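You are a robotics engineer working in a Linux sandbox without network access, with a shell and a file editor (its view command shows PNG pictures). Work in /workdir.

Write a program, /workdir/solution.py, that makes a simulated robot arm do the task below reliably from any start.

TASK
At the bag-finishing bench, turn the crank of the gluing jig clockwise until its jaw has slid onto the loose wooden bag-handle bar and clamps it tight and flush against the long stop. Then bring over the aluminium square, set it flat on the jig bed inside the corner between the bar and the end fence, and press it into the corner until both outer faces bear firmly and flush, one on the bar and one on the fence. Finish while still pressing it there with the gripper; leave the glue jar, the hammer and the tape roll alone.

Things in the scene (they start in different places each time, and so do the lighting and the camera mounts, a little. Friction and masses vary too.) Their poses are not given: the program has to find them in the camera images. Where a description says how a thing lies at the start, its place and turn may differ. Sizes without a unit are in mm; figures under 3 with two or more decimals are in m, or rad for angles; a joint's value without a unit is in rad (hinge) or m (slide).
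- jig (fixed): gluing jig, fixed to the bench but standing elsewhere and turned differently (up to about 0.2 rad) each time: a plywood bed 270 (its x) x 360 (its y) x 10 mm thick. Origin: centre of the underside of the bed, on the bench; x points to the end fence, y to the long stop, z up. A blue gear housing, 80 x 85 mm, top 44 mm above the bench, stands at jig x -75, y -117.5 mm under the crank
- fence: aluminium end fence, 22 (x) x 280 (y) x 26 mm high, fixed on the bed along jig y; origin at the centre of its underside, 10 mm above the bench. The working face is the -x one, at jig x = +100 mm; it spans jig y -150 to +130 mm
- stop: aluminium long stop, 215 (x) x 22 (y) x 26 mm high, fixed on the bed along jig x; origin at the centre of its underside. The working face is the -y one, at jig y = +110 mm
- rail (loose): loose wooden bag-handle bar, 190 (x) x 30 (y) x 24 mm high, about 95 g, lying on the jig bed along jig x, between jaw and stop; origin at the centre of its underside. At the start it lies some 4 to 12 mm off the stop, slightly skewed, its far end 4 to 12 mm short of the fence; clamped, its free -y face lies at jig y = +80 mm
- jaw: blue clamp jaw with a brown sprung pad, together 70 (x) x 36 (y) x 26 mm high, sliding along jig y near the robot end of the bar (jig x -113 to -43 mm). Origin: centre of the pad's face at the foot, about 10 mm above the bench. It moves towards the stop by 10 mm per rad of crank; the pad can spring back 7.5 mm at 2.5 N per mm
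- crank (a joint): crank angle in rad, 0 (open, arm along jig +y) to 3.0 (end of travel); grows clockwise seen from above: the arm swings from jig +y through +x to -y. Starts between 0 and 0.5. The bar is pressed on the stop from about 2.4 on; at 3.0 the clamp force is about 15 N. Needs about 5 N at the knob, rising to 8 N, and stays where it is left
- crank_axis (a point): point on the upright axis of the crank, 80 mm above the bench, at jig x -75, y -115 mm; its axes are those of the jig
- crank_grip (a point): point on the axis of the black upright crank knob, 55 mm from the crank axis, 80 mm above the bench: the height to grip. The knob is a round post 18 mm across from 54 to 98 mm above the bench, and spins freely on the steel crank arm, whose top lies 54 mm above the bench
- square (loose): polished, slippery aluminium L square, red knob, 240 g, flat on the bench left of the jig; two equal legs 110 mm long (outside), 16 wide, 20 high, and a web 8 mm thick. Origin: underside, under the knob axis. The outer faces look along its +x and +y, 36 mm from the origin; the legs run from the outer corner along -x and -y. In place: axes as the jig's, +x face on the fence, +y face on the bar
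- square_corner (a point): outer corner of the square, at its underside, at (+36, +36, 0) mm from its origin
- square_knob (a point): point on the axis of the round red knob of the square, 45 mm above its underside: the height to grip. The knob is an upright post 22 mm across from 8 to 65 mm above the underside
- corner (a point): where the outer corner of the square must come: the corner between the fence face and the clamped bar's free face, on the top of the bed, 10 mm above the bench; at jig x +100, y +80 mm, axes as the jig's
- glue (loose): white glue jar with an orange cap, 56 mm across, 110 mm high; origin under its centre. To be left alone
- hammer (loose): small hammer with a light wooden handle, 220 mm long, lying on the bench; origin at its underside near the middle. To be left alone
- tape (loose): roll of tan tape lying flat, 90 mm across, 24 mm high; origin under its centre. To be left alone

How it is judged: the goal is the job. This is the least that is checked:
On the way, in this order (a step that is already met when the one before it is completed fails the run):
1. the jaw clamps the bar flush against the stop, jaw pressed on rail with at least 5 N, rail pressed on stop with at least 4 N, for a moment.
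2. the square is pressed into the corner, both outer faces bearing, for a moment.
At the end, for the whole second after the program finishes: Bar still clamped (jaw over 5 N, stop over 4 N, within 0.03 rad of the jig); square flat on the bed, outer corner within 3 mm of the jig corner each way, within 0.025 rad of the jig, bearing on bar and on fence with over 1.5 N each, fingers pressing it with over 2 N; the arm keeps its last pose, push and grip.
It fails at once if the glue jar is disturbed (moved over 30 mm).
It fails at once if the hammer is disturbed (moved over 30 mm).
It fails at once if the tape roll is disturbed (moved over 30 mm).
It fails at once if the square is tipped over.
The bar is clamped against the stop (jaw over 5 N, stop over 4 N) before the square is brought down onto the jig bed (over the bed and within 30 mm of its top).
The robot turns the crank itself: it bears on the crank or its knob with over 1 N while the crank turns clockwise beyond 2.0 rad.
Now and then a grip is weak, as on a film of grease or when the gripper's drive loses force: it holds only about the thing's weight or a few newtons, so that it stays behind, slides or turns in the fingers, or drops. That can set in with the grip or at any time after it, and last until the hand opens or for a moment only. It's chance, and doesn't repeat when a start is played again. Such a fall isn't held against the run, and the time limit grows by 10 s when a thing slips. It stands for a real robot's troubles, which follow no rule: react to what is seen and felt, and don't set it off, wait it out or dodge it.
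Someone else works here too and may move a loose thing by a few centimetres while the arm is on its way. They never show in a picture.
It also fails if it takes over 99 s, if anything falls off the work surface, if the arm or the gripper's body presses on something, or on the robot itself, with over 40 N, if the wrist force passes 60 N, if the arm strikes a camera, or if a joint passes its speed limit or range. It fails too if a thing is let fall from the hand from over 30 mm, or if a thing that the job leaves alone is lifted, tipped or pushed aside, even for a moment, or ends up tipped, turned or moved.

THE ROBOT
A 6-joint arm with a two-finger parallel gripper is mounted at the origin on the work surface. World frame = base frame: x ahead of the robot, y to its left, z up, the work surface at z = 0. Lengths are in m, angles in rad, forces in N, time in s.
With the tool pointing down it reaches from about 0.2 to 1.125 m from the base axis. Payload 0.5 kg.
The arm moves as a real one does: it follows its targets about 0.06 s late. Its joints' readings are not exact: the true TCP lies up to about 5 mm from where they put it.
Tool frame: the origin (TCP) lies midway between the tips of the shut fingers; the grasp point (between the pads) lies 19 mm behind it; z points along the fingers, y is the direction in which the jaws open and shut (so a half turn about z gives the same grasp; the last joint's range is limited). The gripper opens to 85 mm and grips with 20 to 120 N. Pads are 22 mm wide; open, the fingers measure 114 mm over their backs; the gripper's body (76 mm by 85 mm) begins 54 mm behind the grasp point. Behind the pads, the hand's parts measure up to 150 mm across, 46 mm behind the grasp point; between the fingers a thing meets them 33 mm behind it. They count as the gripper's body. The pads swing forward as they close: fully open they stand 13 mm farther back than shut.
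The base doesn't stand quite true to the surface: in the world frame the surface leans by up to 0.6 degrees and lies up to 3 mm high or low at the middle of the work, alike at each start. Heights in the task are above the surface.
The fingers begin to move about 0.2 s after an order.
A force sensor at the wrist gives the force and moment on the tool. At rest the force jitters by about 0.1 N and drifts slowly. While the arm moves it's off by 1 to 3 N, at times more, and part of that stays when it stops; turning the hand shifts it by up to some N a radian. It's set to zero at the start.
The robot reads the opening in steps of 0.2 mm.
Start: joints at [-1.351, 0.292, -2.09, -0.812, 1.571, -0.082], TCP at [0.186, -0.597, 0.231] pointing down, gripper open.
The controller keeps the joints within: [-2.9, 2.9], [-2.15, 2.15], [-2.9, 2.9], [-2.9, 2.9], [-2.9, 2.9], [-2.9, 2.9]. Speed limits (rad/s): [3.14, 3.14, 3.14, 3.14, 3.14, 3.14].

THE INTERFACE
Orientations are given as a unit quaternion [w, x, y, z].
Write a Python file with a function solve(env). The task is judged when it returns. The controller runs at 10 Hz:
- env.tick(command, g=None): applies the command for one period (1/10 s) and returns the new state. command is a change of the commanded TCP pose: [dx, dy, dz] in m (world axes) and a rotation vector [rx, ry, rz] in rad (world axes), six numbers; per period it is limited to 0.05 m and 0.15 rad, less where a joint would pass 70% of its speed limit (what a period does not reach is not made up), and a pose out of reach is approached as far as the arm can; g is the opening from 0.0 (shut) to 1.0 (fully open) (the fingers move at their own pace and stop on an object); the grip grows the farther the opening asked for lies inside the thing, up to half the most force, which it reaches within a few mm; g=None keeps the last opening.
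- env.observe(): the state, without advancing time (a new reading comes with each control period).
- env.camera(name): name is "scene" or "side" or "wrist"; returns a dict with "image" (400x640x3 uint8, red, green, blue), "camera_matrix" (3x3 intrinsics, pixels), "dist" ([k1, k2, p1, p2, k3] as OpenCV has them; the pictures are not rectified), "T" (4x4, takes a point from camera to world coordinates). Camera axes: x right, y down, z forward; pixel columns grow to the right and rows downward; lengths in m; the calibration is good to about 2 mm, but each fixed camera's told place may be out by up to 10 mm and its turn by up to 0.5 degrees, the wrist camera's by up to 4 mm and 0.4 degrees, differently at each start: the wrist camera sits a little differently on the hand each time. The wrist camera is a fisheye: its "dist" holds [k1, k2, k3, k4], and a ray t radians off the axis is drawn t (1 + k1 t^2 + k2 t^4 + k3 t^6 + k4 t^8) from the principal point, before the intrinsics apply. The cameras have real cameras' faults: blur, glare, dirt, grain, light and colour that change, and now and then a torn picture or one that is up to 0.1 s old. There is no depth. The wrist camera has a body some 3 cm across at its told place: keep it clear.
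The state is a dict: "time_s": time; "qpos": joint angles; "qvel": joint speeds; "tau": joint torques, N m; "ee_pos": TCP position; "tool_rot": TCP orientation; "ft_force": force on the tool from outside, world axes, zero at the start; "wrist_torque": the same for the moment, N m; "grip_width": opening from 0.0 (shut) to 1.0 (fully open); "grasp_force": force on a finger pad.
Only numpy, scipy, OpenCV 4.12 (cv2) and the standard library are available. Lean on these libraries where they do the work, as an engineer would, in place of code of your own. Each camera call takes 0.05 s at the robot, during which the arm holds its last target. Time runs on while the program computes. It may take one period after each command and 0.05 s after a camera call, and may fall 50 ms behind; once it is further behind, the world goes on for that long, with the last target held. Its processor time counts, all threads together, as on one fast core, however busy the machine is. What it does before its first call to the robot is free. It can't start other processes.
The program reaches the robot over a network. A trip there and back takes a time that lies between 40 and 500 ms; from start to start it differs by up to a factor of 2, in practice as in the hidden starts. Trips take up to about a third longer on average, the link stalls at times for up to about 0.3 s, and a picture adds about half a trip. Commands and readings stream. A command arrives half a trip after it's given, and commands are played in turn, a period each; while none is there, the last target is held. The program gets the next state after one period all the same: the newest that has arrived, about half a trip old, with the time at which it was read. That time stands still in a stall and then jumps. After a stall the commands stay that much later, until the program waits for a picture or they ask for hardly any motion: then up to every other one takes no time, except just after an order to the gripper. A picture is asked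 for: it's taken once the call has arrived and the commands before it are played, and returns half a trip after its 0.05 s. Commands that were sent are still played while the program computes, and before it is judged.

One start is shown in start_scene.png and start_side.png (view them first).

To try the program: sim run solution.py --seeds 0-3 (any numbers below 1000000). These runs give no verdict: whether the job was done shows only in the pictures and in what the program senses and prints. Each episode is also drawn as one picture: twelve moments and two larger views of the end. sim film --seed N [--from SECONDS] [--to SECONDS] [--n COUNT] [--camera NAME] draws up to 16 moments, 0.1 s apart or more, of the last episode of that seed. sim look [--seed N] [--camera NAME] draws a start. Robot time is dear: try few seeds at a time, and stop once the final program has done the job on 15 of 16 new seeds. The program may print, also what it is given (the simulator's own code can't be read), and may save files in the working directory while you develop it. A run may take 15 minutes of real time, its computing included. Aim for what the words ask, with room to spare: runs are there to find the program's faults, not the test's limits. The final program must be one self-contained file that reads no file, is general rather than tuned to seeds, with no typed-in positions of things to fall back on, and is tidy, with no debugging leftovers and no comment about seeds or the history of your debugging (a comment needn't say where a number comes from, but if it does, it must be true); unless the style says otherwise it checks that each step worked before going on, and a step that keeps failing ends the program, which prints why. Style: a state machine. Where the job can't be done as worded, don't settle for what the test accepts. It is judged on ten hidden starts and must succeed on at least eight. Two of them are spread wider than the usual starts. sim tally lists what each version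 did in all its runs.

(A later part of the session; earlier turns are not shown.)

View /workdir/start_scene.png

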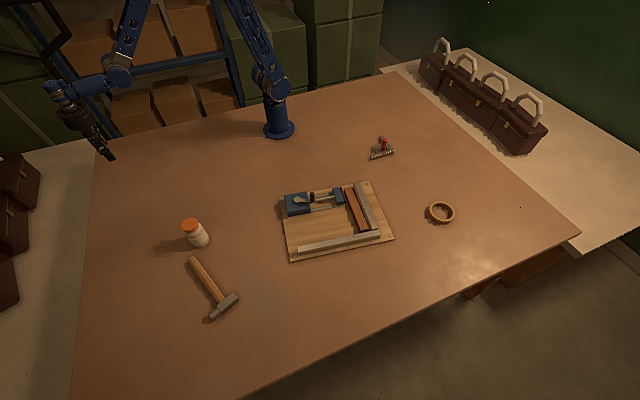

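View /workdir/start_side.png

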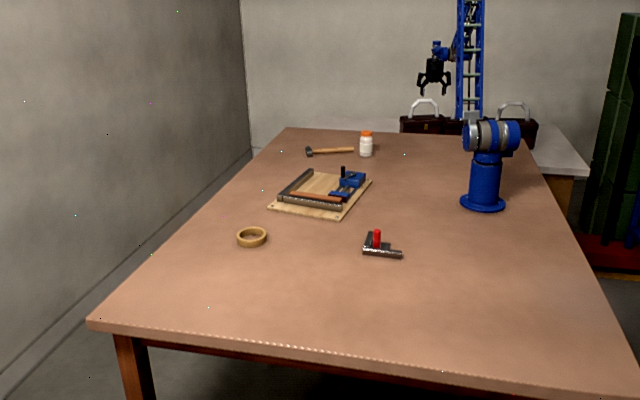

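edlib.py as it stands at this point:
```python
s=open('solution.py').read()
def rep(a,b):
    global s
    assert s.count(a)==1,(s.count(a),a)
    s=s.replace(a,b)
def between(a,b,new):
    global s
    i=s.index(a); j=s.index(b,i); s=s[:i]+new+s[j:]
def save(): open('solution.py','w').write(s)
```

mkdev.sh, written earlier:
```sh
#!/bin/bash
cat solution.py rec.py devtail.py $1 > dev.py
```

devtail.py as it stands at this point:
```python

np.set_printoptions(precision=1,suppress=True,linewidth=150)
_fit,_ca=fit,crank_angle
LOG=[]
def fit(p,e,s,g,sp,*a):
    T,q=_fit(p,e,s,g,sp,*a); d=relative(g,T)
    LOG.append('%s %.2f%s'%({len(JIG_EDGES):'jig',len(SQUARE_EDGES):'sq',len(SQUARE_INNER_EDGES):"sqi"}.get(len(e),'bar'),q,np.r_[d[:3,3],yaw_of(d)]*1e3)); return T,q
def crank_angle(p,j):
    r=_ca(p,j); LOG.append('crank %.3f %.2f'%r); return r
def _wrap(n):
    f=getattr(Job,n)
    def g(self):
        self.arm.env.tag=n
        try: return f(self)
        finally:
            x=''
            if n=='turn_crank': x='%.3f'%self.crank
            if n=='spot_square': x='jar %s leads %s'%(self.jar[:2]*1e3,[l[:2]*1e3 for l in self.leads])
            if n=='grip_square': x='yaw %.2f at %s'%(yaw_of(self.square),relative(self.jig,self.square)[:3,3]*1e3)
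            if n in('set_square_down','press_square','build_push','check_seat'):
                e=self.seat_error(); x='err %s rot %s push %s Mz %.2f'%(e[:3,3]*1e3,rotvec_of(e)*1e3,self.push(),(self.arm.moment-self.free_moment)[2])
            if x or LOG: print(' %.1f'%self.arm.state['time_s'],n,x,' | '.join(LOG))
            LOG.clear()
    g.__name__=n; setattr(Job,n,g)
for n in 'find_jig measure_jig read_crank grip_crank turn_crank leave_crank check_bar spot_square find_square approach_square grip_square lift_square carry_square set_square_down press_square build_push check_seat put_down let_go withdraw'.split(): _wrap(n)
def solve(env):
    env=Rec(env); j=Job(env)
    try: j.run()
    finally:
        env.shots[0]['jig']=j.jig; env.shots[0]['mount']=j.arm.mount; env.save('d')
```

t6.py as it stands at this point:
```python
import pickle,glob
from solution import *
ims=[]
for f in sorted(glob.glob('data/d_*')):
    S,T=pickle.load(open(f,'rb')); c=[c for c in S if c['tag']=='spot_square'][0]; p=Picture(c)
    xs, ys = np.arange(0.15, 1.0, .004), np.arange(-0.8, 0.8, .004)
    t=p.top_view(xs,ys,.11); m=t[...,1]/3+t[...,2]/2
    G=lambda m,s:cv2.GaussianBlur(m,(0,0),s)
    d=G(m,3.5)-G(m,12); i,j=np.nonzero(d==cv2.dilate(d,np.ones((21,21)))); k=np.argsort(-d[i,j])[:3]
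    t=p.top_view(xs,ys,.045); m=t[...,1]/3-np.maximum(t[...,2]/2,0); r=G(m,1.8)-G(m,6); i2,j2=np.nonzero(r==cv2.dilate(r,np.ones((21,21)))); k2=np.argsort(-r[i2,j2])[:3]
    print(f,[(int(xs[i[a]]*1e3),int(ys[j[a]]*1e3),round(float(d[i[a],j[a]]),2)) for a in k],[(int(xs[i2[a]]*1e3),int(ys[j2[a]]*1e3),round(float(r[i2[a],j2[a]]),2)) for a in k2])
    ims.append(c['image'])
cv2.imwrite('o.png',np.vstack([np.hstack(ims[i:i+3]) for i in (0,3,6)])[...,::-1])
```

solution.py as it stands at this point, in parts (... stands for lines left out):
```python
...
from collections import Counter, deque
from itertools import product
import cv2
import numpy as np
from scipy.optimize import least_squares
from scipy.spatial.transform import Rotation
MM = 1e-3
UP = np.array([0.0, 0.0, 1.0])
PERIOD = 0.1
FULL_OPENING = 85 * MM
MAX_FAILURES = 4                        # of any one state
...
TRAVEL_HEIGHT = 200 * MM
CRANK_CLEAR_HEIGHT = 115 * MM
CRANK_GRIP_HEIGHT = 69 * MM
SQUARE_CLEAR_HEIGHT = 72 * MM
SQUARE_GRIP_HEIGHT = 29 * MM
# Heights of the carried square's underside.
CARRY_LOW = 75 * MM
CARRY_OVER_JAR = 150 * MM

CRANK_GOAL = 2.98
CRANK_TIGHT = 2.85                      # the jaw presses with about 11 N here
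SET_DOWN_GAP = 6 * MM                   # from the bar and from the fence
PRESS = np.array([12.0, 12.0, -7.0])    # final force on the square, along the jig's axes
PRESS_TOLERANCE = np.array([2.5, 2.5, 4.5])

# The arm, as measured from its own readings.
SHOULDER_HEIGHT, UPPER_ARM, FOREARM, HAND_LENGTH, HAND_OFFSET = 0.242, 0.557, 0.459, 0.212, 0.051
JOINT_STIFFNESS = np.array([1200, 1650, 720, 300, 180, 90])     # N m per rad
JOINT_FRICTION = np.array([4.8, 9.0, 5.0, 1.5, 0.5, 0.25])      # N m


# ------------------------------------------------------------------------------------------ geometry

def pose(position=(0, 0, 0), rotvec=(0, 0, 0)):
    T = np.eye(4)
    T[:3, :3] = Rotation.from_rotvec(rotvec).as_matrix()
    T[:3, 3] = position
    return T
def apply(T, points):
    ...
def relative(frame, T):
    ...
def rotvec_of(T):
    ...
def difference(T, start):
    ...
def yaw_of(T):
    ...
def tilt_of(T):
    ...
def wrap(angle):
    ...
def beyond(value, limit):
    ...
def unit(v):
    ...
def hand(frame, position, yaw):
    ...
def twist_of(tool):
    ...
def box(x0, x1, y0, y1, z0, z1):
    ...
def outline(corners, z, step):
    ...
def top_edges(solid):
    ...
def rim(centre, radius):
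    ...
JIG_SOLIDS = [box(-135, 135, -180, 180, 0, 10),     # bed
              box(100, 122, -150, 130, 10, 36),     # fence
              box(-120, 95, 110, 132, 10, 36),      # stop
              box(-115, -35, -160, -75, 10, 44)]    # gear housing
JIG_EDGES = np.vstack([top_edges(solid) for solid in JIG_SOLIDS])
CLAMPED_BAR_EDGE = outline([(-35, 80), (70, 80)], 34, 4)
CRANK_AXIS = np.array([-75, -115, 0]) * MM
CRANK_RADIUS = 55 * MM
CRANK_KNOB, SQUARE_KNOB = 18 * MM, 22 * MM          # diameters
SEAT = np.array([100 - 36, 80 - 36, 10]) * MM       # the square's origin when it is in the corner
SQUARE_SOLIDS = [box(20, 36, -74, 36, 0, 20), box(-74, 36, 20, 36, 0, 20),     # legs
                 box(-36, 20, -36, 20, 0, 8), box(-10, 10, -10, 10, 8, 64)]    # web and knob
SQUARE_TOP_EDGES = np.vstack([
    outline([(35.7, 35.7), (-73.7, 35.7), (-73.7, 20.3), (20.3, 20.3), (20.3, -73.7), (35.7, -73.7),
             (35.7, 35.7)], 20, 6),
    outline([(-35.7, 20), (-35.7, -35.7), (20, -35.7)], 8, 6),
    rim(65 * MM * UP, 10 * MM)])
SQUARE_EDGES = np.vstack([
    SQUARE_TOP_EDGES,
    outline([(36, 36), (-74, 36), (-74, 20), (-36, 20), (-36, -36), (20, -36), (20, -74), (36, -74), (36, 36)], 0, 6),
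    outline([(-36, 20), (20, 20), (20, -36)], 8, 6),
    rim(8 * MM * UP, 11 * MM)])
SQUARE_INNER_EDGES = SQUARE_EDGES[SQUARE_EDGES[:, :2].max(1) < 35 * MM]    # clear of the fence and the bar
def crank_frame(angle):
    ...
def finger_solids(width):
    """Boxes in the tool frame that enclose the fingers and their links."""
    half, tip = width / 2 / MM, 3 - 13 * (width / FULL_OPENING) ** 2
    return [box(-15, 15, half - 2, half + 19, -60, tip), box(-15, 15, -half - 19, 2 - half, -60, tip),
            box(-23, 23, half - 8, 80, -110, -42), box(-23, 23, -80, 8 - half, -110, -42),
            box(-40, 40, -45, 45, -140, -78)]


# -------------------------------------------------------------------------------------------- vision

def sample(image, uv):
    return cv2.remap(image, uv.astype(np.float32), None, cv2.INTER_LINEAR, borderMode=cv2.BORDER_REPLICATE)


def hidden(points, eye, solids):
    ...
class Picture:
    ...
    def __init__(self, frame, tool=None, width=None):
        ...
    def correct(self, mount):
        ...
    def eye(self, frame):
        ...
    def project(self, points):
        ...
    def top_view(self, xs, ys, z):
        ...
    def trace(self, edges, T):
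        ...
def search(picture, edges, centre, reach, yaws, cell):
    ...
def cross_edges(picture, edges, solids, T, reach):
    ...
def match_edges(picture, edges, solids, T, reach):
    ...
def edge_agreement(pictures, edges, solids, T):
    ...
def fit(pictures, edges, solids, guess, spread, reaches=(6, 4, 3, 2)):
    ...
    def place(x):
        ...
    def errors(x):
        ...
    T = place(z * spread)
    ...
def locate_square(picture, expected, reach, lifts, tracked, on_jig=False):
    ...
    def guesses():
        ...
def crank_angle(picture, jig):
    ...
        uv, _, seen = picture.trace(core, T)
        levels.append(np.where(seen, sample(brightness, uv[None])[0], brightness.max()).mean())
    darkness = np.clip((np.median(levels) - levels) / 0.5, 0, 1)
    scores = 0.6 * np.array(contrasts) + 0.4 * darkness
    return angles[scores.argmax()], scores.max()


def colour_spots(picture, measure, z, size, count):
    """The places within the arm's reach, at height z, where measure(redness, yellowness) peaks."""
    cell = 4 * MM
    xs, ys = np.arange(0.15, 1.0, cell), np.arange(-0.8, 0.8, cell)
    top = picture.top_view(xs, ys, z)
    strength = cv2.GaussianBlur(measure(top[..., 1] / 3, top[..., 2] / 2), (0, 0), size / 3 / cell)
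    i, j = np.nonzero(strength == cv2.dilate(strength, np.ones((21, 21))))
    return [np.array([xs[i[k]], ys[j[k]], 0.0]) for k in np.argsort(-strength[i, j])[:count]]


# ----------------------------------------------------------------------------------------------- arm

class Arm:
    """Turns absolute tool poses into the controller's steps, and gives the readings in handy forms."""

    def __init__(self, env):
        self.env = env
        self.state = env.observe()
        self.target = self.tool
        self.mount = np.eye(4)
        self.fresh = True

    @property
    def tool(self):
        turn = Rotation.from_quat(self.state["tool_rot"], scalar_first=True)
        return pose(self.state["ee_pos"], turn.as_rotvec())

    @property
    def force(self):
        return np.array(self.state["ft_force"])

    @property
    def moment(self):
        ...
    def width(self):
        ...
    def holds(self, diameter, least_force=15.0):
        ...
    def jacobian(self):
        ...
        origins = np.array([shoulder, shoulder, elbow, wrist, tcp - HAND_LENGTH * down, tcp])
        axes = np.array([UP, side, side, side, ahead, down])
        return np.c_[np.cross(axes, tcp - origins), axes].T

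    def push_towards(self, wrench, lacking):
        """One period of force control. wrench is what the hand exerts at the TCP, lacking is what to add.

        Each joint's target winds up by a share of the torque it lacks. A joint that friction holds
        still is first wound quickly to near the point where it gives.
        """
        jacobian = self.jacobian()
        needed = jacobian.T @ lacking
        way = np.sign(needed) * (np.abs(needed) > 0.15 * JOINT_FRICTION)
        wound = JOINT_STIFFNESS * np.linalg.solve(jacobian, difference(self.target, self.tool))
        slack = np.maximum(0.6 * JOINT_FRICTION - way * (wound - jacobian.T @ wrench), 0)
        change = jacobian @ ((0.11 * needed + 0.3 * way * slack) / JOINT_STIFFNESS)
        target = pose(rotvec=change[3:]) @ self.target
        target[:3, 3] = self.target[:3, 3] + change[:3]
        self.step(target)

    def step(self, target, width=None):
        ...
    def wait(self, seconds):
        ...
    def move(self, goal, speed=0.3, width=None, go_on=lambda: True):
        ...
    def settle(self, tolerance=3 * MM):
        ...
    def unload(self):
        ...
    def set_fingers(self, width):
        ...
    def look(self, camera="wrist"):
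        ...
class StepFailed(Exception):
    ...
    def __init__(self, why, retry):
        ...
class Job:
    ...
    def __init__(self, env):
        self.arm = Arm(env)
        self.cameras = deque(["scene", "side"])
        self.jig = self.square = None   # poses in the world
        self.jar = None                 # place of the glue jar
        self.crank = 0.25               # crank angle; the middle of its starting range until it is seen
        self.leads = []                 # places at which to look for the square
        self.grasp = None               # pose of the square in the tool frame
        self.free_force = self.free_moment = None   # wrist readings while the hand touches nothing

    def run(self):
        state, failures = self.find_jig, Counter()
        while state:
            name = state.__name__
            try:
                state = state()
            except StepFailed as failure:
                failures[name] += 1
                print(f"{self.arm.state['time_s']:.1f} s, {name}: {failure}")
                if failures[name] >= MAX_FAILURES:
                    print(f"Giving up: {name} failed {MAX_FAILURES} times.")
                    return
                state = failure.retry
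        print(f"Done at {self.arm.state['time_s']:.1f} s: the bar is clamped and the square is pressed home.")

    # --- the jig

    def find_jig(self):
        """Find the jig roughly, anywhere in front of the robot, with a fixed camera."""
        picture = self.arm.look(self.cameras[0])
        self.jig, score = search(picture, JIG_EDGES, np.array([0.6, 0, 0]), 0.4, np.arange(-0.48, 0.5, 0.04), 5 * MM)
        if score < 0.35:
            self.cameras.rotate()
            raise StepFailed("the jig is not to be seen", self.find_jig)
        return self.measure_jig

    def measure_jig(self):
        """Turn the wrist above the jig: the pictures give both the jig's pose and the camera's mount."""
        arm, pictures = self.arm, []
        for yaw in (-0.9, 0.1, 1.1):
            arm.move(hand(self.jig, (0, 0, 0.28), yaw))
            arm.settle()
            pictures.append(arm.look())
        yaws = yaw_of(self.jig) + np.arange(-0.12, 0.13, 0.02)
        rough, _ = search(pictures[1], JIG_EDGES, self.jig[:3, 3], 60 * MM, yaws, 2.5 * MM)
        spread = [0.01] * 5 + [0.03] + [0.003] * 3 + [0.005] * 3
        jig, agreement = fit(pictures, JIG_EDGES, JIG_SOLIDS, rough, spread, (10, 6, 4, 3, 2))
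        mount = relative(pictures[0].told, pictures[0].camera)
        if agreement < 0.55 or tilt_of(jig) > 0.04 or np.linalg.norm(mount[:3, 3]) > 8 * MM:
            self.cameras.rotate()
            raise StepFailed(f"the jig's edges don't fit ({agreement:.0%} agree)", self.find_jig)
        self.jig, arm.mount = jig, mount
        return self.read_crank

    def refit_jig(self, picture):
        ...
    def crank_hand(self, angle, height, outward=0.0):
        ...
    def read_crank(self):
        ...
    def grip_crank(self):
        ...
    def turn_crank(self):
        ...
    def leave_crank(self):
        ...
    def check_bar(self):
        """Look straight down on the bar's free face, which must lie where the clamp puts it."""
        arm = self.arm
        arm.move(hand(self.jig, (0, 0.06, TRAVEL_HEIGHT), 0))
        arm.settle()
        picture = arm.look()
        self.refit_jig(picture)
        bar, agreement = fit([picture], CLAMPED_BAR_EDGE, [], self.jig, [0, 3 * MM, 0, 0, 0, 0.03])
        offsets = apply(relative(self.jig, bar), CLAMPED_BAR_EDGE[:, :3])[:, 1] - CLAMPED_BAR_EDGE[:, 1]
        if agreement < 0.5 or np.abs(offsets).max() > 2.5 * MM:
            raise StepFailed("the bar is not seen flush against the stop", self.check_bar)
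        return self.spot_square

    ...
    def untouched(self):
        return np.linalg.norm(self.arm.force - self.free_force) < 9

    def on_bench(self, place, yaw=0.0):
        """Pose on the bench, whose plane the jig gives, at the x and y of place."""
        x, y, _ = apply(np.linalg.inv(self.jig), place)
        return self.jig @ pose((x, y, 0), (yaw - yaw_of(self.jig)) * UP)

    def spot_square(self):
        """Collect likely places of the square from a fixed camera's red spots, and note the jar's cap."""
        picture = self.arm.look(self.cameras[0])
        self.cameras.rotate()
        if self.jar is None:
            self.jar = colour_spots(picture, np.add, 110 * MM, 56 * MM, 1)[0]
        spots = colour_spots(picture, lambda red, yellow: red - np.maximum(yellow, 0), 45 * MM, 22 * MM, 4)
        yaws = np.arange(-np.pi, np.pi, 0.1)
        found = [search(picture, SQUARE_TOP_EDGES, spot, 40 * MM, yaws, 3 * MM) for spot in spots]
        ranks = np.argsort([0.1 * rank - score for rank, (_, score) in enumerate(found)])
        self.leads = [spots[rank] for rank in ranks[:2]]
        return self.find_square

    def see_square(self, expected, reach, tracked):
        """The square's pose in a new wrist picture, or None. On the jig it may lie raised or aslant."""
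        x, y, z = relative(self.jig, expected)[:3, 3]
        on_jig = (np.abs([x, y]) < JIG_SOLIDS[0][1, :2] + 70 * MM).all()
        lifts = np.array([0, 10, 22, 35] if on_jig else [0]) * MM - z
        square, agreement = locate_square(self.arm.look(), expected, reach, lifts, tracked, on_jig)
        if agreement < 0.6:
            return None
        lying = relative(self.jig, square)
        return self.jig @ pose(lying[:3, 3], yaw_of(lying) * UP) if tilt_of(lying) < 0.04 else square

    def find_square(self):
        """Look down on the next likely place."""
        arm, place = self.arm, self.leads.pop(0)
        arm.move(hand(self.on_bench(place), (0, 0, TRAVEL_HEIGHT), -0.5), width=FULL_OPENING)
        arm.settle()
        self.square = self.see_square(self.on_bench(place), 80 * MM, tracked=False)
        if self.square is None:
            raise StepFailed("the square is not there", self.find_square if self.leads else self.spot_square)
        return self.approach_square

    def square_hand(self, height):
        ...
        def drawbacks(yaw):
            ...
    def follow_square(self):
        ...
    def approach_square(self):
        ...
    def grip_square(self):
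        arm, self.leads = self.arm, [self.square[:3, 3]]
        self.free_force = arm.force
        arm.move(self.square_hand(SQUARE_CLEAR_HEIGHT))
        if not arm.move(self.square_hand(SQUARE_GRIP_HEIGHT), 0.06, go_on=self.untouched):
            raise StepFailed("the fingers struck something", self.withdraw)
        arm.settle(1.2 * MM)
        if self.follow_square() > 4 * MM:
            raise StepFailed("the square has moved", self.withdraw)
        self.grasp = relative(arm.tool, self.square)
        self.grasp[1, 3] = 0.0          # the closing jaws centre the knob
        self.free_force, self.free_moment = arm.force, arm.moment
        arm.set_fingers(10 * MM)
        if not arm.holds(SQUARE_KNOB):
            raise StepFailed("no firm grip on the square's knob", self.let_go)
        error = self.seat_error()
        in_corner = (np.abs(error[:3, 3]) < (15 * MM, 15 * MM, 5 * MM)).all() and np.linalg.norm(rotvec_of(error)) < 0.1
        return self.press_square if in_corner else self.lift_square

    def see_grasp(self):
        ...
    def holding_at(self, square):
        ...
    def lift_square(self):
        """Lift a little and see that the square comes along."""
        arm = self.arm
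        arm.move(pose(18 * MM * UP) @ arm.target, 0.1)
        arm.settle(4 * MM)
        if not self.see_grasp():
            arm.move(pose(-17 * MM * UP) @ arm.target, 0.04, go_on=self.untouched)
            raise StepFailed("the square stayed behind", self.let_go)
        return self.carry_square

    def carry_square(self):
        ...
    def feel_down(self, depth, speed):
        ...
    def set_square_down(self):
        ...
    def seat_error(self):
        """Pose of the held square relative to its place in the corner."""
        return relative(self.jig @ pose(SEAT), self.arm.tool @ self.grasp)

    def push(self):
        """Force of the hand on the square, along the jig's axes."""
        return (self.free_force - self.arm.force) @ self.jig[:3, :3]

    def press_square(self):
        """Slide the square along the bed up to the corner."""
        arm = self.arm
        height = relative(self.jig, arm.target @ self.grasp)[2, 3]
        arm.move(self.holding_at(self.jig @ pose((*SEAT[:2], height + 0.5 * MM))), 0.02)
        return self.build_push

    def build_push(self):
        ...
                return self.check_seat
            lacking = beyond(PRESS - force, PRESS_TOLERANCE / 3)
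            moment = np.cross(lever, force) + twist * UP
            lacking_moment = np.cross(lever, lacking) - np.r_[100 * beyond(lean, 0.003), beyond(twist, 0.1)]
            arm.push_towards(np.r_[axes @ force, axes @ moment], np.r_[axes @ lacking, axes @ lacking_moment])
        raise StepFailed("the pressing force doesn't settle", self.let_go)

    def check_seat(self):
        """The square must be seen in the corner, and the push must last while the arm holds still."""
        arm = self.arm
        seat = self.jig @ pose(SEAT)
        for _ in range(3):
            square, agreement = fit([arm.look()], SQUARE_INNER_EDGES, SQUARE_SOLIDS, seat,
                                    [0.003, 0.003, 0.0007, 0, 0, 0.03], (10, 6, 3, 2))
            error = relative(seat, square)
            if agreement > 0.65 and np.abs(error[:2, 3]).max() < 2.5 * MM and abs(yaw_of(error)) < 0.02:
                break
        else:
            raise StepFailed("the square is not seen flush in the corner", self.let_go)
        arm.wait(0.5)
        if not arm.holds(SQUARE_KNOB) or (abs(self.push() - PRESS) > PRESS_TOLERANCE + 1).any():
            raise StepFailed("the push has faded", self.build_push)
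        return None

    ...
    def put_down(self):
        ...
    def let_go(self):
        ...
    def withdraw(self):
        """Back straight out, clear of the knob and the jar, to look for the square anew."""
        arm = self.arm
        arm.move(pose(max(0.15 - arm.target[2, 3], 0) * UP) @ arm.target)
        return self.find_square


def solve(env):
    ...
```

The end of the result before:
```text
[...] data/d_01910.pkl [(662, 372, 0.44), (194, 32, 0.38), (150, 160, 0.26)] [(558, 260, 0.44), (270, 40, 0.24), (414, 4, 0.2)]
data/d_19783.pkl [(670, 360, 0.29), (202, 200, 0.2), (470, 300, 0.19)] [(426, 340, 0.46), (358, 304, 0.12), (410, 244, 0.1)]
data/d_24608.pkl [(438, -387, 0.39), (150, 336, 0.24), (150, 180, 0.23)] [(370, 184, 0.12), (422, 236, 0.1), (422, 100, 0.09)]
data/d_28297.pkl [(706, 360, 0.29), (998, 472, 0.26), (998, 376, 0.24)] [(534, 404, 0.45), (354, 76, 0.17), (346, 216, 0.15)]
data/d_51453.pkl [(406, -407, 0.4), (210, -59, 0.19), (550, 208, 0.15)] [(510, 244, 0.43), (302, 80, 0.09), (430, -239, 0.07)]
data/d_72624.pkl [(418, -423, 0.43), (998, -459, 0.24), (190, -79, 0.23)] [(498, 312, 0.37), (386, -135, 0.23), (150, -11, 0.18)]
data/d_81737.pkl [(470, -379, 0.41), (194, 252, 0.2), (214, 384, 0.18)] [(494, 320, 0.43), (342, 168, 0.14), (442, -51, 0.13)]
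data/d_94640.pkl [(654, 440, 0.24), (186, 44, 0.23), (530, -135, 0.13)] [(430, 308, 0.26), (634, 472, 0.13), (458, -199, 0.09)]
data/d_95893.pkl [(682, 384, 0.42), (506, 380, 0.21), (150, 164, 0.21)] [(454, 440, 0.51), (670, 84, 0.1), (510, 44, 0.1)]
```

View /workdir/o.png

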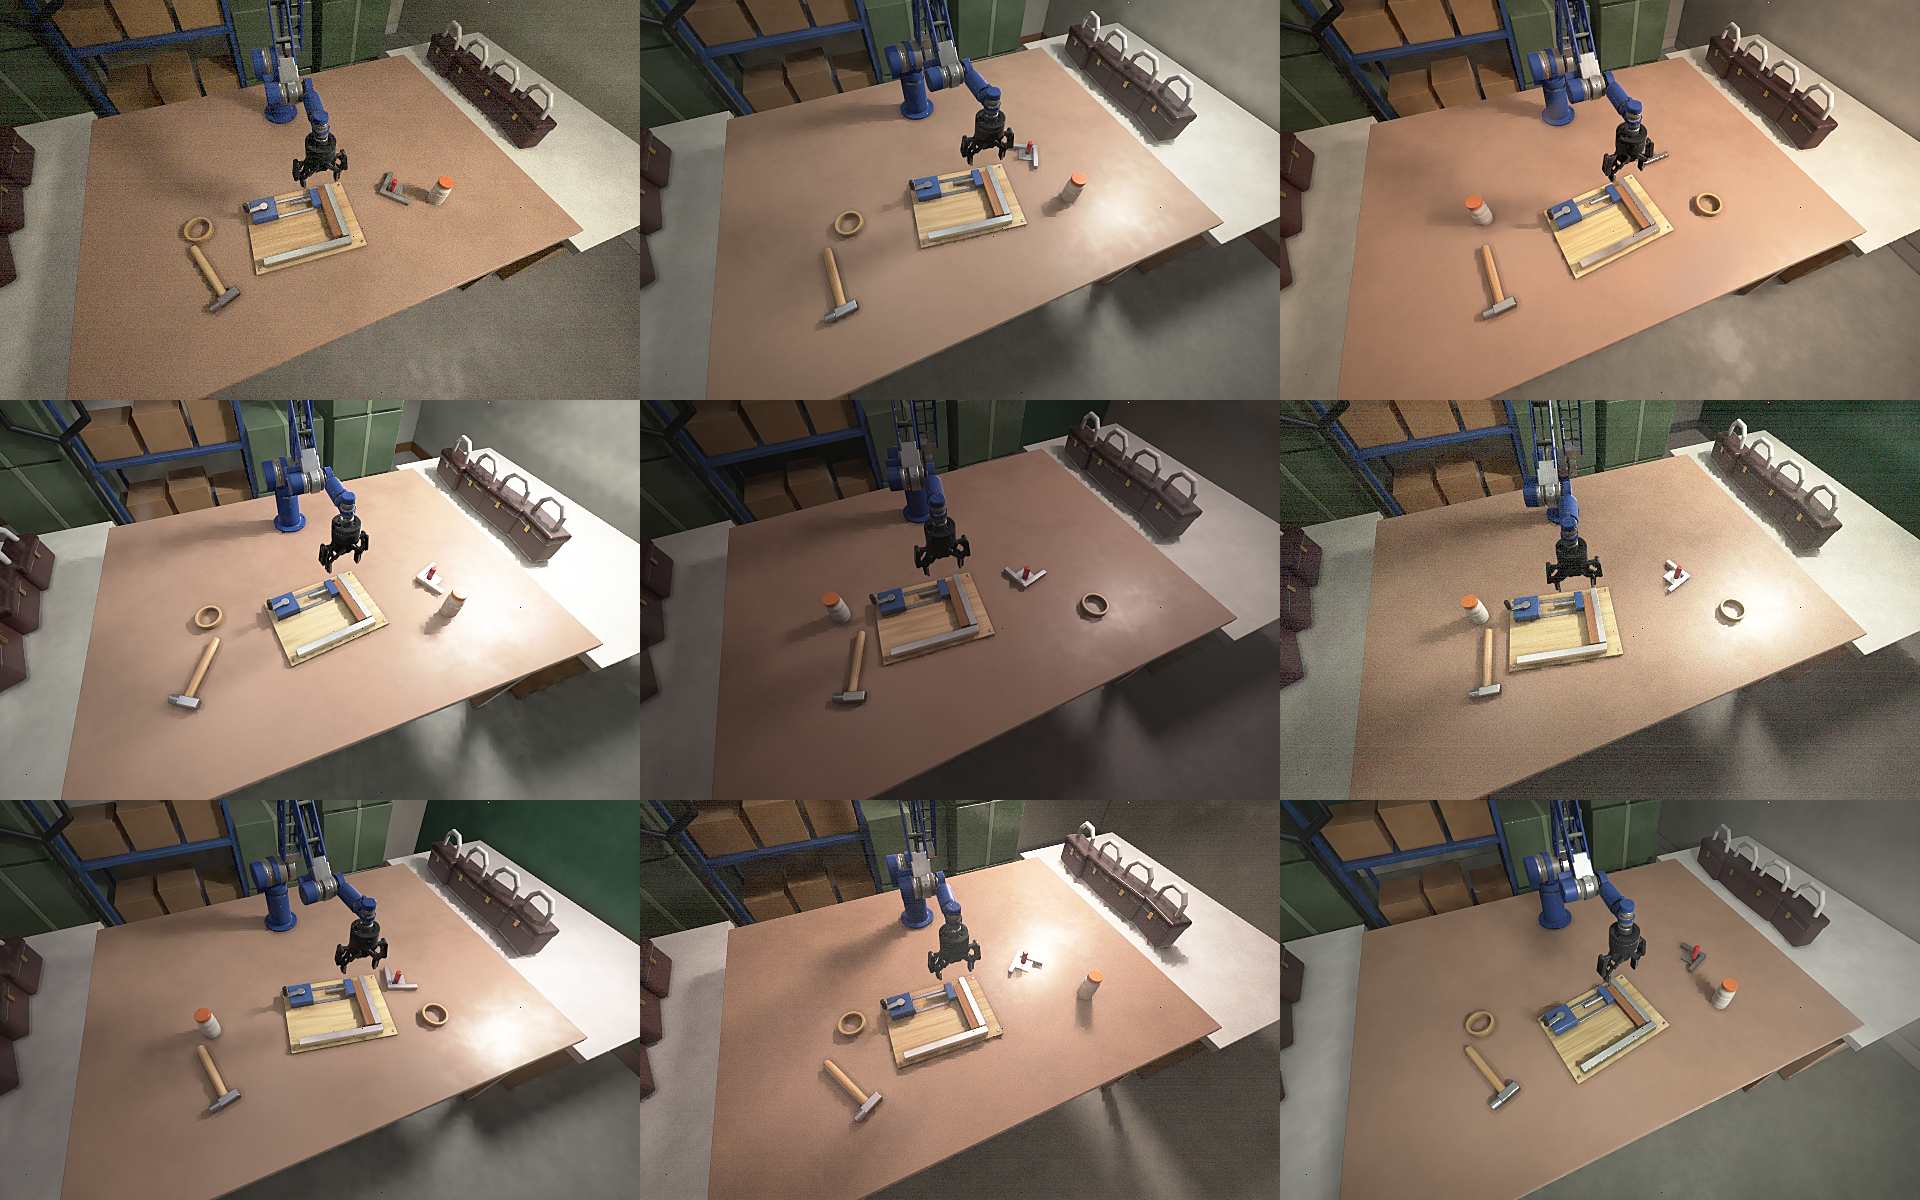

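```bash
cd /workdir; cat > ed5.py <<'E'
from edlib import *
between("PRESS = np.array","# The arm, as",'''
# The final push, in N.
FACE_PUSH = (13.0, 20.0)                # towards the fence and towards the bar: least and most
FACE_BEARING = 7.0                      # beyond the force at which the square last slid
FACE_TOLERANCE = 2.5
BED_PUSH, BED_PUSH_RANGE = 7.0, (3.0, 14.0)

''')
between("def colour_spots(","# -------------------------------------------------------------------------------------",'''def colour_spots(picture, measure, z, size, count):
    """Places in front of the robot, at height z, where measure(redness, yellowness) stands out most."""
    cell = 4 * MM
    xs, ys = np.arange(0.2, 0.95, cell), np.arange(-0.75, 0.75, cell)
    top = picture.top_view(xs, ys, z)
    colour = measure(top[..., 1] / 3, top[..., 2] / 2)
    around = np.maximum(cv2.GaussianBlur(colour, (0, 0), size / cell), np.median(colour))
    strength = cv2.GaussianBlur(colour, (0, 0), size / 3.5 / cell) - around
    i, j = np.nonzero(strength == cv2.dilate(strength, np.ones((21, 21))))
    return [np.array([xs[i[k]], ys[j[k]], 0.0]) for k in np.argsort(-strength[i, j])[:count]]


def spot_jar(picture):
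    """Place of the glue jar, by its orange cap."""
    return colour_spots(picture, np.add, 110 * MM, 56 * MM, 1)[0]


def spot_square(picture):
    """The two likeliest places of the square: red spots with its outline around them."""
    spots = colour_spots(picture, lambda red, yellow: red - np.maximum(yellow, 0), 45 * MM, 22 * MM, 4)
    yaws = np.arange(-np.pi, np.pi, 0.1)
    doubts = [0.1 * rank - search(picture, SQUARE_TOP_EDGES, spot, 40 * MM, yaws, 3 * MM)[1]
              for rank, spot in enumerate(spots)]
    return [spots[rank] for rank in np.argsort(doubts)[:2]]


''')
between("    def spot_square(self)","    def see_square",'''    def survey_again(self):
        """Raise the hand out of the way and look for the square with the fixed cameras in turn."""
        self.arm.move(hand(self.jig, (0, -0.1, 0.3), 0))
        self.cameras.rotate()
        self.leads = spot_square(self.arm.look(self.cameras[0]))
        return self.find_square

''')
rep("self.find_square if self.leads else self.spot_square","self.find_square if self.leads else self.survey_again")
rep("        return self.spot_square\n","        return self.find_square\n")
rep('''    def find_jig(self):
        """Find the jig roughly, anywhere in front of the robot, with a fixed camera."""''','''    def survey(self):
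        """Find the jig, the square and the glue jar roughly, with a fixed camera."""''')
rep('''self.find_jig)
        return self.measure_jig''','''self.find_jig)
        if self.jar is None:
            self.jar, self.leads = spot_jar(picture), spot_square(picture)
        return self.measure_jig''')
import edlib; edlib.s=edlib.s.replace("self.find_jig","self.survey")
rep('''        change = jacobian @ ((0.11 * needed + 0.3 * way * slack) / JOINT_STIFFNESS)''',
'''        creep = np.maximum(0.06 * JOINT_FRICTION - 0.11 * np.abs(needed), 0)
        change = jacobian @ ((0.11 * needed + way * (0.3 * slack + creep)) / JOINT_STIFFNESS)''')
rep('''A joint that friction holds
        still is first wound quickly to near the point where it gives.''','''A joint that friction holds
        still is first wound quickly to near the point where it gives, then on at a least pace.''')
between("    def press_square(","    def check_seat",'''    def slide_square(self):
        """Slide the square along the bed up to the corner; the base joint lags and needs a lead."""
        arm = self.arm
        height = relative(self.jig, arm.target @ self.grasp)[2, 3]
        arm.move(self.holding_at(self.jig @ pose((SEAT[0], SEAT[1] + 3 * MM, height + MM))), 0.02)
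        return self.press_square

    def presses_well(self, slack=0.0):
        force = self.push()
        return (np.abs(force[:2] - self.wanted[:2]).max() < FACE_TOLERANCE + slack
                and BED_PUSH_RANGE[0] - slack < -force[2] < BED_PUSH_RANGE[1] + slack)

    def press_square(self):
        """Build up the push until both faces bear and the hand stands still.

        Friction takes a share of the push, so each face gets a margin beyond the force at which the
        square last slid towards it. The hand gives way to the moment about the knob, which lays the
        faces flush, and keeps upright, which leaves the square flat.
        """
        arm, axes, places = self.arm, self.jig[:3, :3], deque(maxlen=5)
        lever = -15 * MM * UP           # from the TCP to where the faces bear
        start = self.seat_error()[:3, 3]
        reached, sliding_force = start[:2], np.zeros(2)
        for _ in range(120):
            seat = self.seat_error()
            if not arm.holds(SQUARE_KNOB) or seat[:2, 3].max() > 4.5 * MM or seat[2, 3] < start[2] - 3 * MM:
                raise StepFailed("the square's knob slipped in the fingers", self.let_go)
            if not arm.fresh:
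                arm.step(arm.target)
                continue
            force, lean = self.push(), rotvec_of(seat)[:2]
            twist = (self.free_moment - arm.moment) @ axes[:, 2]
            slid = seat[:2, 3] > reached + 0.3 * MM
            reached, sliding_force = np.where(slid, seat[:2, 3], reached), np.where(slid, force[:2], sliding_force)
            self.wanted = np.r_[np.clip(sliding_force + FACE_BEARING, *FACE_PUSH), -BED_PUSH]
            places.append(seat[:3, 3])
            still = len(places) == places.maxlen and np.ptp(places, axis=0).max() < 0.2 * MM
            if still and self.presses_well() and abs(twist) < 0.3 and np.abs(lean).max() < 0.01:
                return self.check_seat
            lacking = beyond(self.wanted - force, np.array([0.7, 0.7, 1.5]))
            moment = np.cross(lever, force) + twist * UP
            lacking_moment = np.cross(lever, lacking) - np.r_[100 * beyond(lean, 0.003), beyond(twist, 0.1)]
            arm.push_towards(np.r_[axes @ force, axes @ moment], np.r_[axes @ lacking, axes @ lacking_moment])
        raise StepFailed("the pressing force doesn't settle", self.let_go)

''')
rep("return self.press_square if in_corner","return self.slide_square if in_corner")
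rep('''self.let_go)
        return self.press_square

    def seat_error''','''self.let_go)
        return self.slide_square

    def seat_error''')
rep('''if not arm.holds(SQUARE_KNOB) or (abs(self.push() - PRESS) > PRESS_TOLERANCE + 1).any():
            raise StepFailed("the push has faded", self.build_push)''','''if not (arm.holds(SQUARE_KNOB) and self.presses_well(slack=1.0)):
            raise StepFailed("the push has changed", self.press_square)''')
rep('''touches nothing
''','''touches nothing
        self.wanted = None              # final push on the square, along the jig's axes
''')
save()
E
python3 ed5.py; sed -i 's/press_square/slide_square/g; s/build_push/press_square/g; s/find_jig/survey/; s/n==.spot_square./n=="survey"/; s/ spot_square / survey_again /' devtail.py; sed -i "s/            if x or LOG/            if n=='press_square': x+=' want %s'%self.wanted\n&/" devtail.py
cat > t6.py <<'E'
import pickle,glob
from solution import *
for f in sorted(glob.glob('data/d_*')+glob.glob('data/p[12]_*')):
    S,T=pickle.load(open(f,'rb'))
    for c in S[:2]:
        if c['name']!='wrist': p=Picture(c); print(f,c['name'],(spot_jar(p)[:2]*1e3).astype(int),[(l[:2]*1e3).astype(int) for l in spot_square(p)],'%.2f'%search(p, JIG_EDGES, np.array([0.6, 0, 0]), 0.4, np.arange(-0.48, 0.5, 0.04), 5 * MM)[1])
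E
python3 t6.py; ./mkdev.sh; sim run dev.py --seeds 7,9,11,12 | grep -vE "_crank|check_bar|measure_jig|drawn"
```

```text
data/d_01910.pkl scene [660 374] [array([560, 258]), array([664, -25])] 0.71
data/d_19783.pkl scene [668 362] [array([424, 342]), array([512,  78])] 0.79
data/d_24608.pkl scene [ 436 -385] [array([364, 274]), array([ 388, -389])] 0.83
data/d_28297.pkl scene [592  26] [array([532, 406]), array([656, 410])] 0.78
data/d_51453.pkl scene [ 404 -409] [array([508, 246]), array([628, -45])] 0.78
data/d_72624.pkl scene [ 420 -425] [array([496, 314]), array([668, -81])] 0.76
data/d_81737.pkl scene [ 468 -377] [array([496, 322]), array([656, 106])] 0.80
data/d_94640.pkl scene [652 442] [array([456, 286]), array([632, 474])] 0.72
data/d_95893.pkl scene [684 386] [array([452, 442]), array([532,  18])] 0.83
data/p1_17101.pkl scene [ 420 -425] [array([496, 314]), array([668, -81])] 0.76
data/p1_17101.pkl side [ 420 -349] [array([492, 378]), array([456,   2])] 0.65
data/p1_17102.pkl scene [684 386] [array([452, 442]), array([532,  18])] 0.83
data/p1_17102.pkl side [580 -97] [array([452, 430]), array([440, 490])] 0.71
data/p1_17103.pkl scene [724 386] [array([528, 398]), array([ 560, -181])] 0.82
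data/p1_17103.pkl side [ 276 -441] [array([508, 482]), array([520, 430])] 0.67
data/p2_42392.pkl scene [ 440 -401] [array([444, 262]), array([696, 362])] 0.80
seed 7: ran (47.48 s, 0.91 s of it while the program computed)
  peaks (forces smoothed over 0.04 s; joint_speed as a share of its limit): {'wrist_N': 19.28, 'joint_speed': 0.39}
  printed:
     0.1 survey jar [ 404. -410.] leads [array([508., 246.]), array([628., -46.])] 
     27.8 find_square  sq 0.87[  0.2  -1.3  -0.1 -23.9]
     30.4 approach_square  sq 0.82[-0.5  0.6 -0.6  1. ] | sq 0.81[-0.5  0.6 -1.2 27. ]
     33.5 grip_square yaw -1.31 at [-46.3 370.1  -0.7] sq 0.94[0.  0.  0.3 0.3]
     34.5 lift_square  sq 0.96[-0.1  0.1 -4.3  5.8]
     38.1 carry_square  sq 1.00[-0.1 -0.2  0.3  1.8]
     42.6 set_square_down err [-5.6 -7.2 -1.4] rot [-2.3 -3.  -0.6] push [ 1.8 -0.  -4.9] Mz -0.01 sq 0.99[ 0.1  0.2 -0.7 -1.6]
     43.7 slide_square err [-1.9 -2.5 -1.4] rot [-4.1 -4.2 -2.3] push [ 1.7  2.  -7. ] Mz -0.02 
     45.3 press_square err [-0.7  0.  -1.4] rot [-4.1 -3.2 -1.2] push [ 13.5  10.7 -10.7] Mz -0.01 want [13. 13. -7.] 
     46.1 check_seat err [-0.6  0.  -1.3] rot [-4.1 -3.5 -1.2] push [ 14.   11.  -10.1] Mz -0.01 sqi 0.95[ 0.3 -0.1  0.7 -1.2]
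    Done at 46.1 s: the bar is clamped and the square is pressed home.
    saved data/d_51453.pkl
seed 9: ran (53.18 s, 1.02 s of it while the program computed)
  peaks (forces smoothed over 0.04 s; joint_speed as a share of its limit): {'wrist_N': 28.16, 'joint_speed': 0.43}; upsets: ['square was moved 22 mm at 29.6 s']
  printed:
     0.1 survey jar [ 436. -386.] leads [array([364., 274.]), array([ 388., -390.])] 
     28.8 find_square  sq 0.92[-0.6  0.1 -0.2 19.7]
     31.6 approach_square  sq 0.28[ -0.3   1.5  -8.2 -39.2] | sq 0.71[ 0.2  1.1 -1.7 12.9]
    31.6 s, approach_square: the square has moved
     32.7 approach_square  sq 0.83[-0.2  0.2 -0.3  4.1] | sq 0.82[ -0.3   0.3  -1.9 -33.2]
     35.8 grip_square yaw -1.47 at [-206.8  283.1   -2.2] sq 0.95[-0.2  0.3 -0.4  2.1]
     37.0 lift_square  sq 0.92[-0.1 -0.4 -0.5 -2.1]
     40.6 carry_square  sq 0.92[-0.1 -0.7 -0.7 -2.3]
     46.0 set_square_down err [-6.1 -7.  -3. ] rot [-2.1 -2.1 -0.3] push [ 1.2 -0.  -3.5] Mz 0.01 sq 0.92[-0.2  0.4 -0.3 -2.4]
     46.9 slide_square err [-1.5 -2.3 -3. ] rot [-5.2 -1.6 -4. ] push [  6.1   5.2 -11.3] Mz -0.06 
     51.0 press_square err [-1.3  0.2 -3. ] rot [-2.7 -2.5 -3. ] push [13.5 16.2 -8.1] Mz -0.12 want [13. 17. -7.] 
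     51.8 check_seat err [-1.3  0.2 -3. ] rot [-2.7 -2.5 -3. ] push [13.4 16.2 -8.1] Mz -0.11 sqi 0.95[-0.4 -0.1 -0.3 -0.9]
    Done at 51.8 s: the bar is clamped and the square is pressed home.
    saved data/d_24608.pkl
seed 11: ran (46.31 s, 0.91 s of it while the program computed)
  peaks (forces smoothed over 0.04 s; joint_speed as a share of its limit): {'wrist_N': 24.85, 'joint_speed': 0.38}
  printed:
     0.2 survey jar [676. 426.] leads [array([432., 242.]), array([588., -70.])] 
     27.9 find_square  sq 0.92[ -0.1   0.1  -0.6 -15.7]
     29.8 approach_square  sq 0.79[-1.4  0.1 -1.5 -3.9] | sq 0.79[-1.4  0.  -2.4 30.4]
     32.9 grip_square yaw 1.19 at [-132.6  381.9   -2. ] sq 0.95[-0.3  0.2  0.3  4. ]
     34.0 lift_square  sq 0.96[ 0.  -0.4 -0.2 -6. ]
     37.9 carry_square  sq 0.97[-0.3 -0.3  0.5  1.3]
     42.4 set_square_down err [-5.7 -6.5 -1.4] rot [-2.  -2.5  0.6] push [ 1.4 -0.1 -4.7] Mz 0.01 sq 1.00[0.2 0.3 0.1 0.2]
     43.3 slide_square err [-1.8  0.6 -2.7] rot [-3.1  1.1 -0. ] push [ 2.2  4.2 -3. ] Mz -0.01 
     44.1 press_square err [-1.2  0.8 -2.6] rot [-4.9  1.9 -1.6] push [11.  11.6 -4.9] Mz -0.05 want [13. 13. -7.] 
     44.8 check_seat err [-1.2  0.8 -2.6] rot [-5.2  2.  -1.4] push [13.1 13.3 -4.9] Mz -0.06 sqi 0.92[-0.5  0.4 -0.9 -6.7]
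    Done at 44.8 s: the bar is clamped and the square is pressed home.
    saved data/d_06678.pkl
seed 12: ran (48.38 s, 1.06 s of it while the program computed)
  peaks (forces smoothed over 0.04 s; joint_speed as a share of its limit): {'wrist_N': 20.55, 'joint_speed': 0.38}
  printed:
     0.1 survey jar [ 448. -386.] leads [array([560., 398.]), array([ 372., -394.])] 
     28.4 find_square  sq 0.92[-0.4  1.5 -1.6 -0.6]
     30.2 approach_square  sq 0.79[ 0.3  0.2 -1.3 -2.4] | sq 0.80[-2.5  0.7 -2.9 -3. ]
     33.3 grip_square yaw 0.96 at [-45.5 452.4  -2.1] sq 0.98[ 0.4 -0.1  0.9  1.2]
     34.3 lift_square  sq 0.83[0.7 0.6 0.3 3.7] | sq 0.80[-0.8 -0.5  0.6  0.8] | sq 0.60[ 1.5 -0.5  2.2 -9. ] | sq 0.53[ 3.4 -2.3  9.5 -7.4]
     38.5 carry_square  sq 0.96[-0.6 -0.1 -0.8 -5. ]
     43.0 set_square_down err [-5.8 -6.5 -1.6] rot [-2.  -2.3  0.4] push [ 0.9 -0.3 -3.1] Mz -0.03 sq 0.93[ 0.2  0.  -0.2 -3.7]
     44.0 slide_square err [-1.6 -0.1 -1.8] rot [-4.  -1.8 -0.8] push [ 3.6  4.8 -9.3] Mz -0.06 
     46.2 press_square err [ 1.5  0.2 -1.6] rot [-6.1 -4.7 -1.8] push [12.  16.  -5.4] Mz -0.18 want [14.2 17.7 -7. ] 
     46.8 check_seat err [ 1.5  0.2 -1.6] rot [-6.1 -4.7 -2.2] push [11.9 16.  -5.3] Mz -0.17 sqi 0.97[ 1.6 -0.3 -0.1  2.9]
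    Done at 46.8 s: the bar is clamped and the square is pressed home.
    saved data/d_39199.pkl
4 run
```

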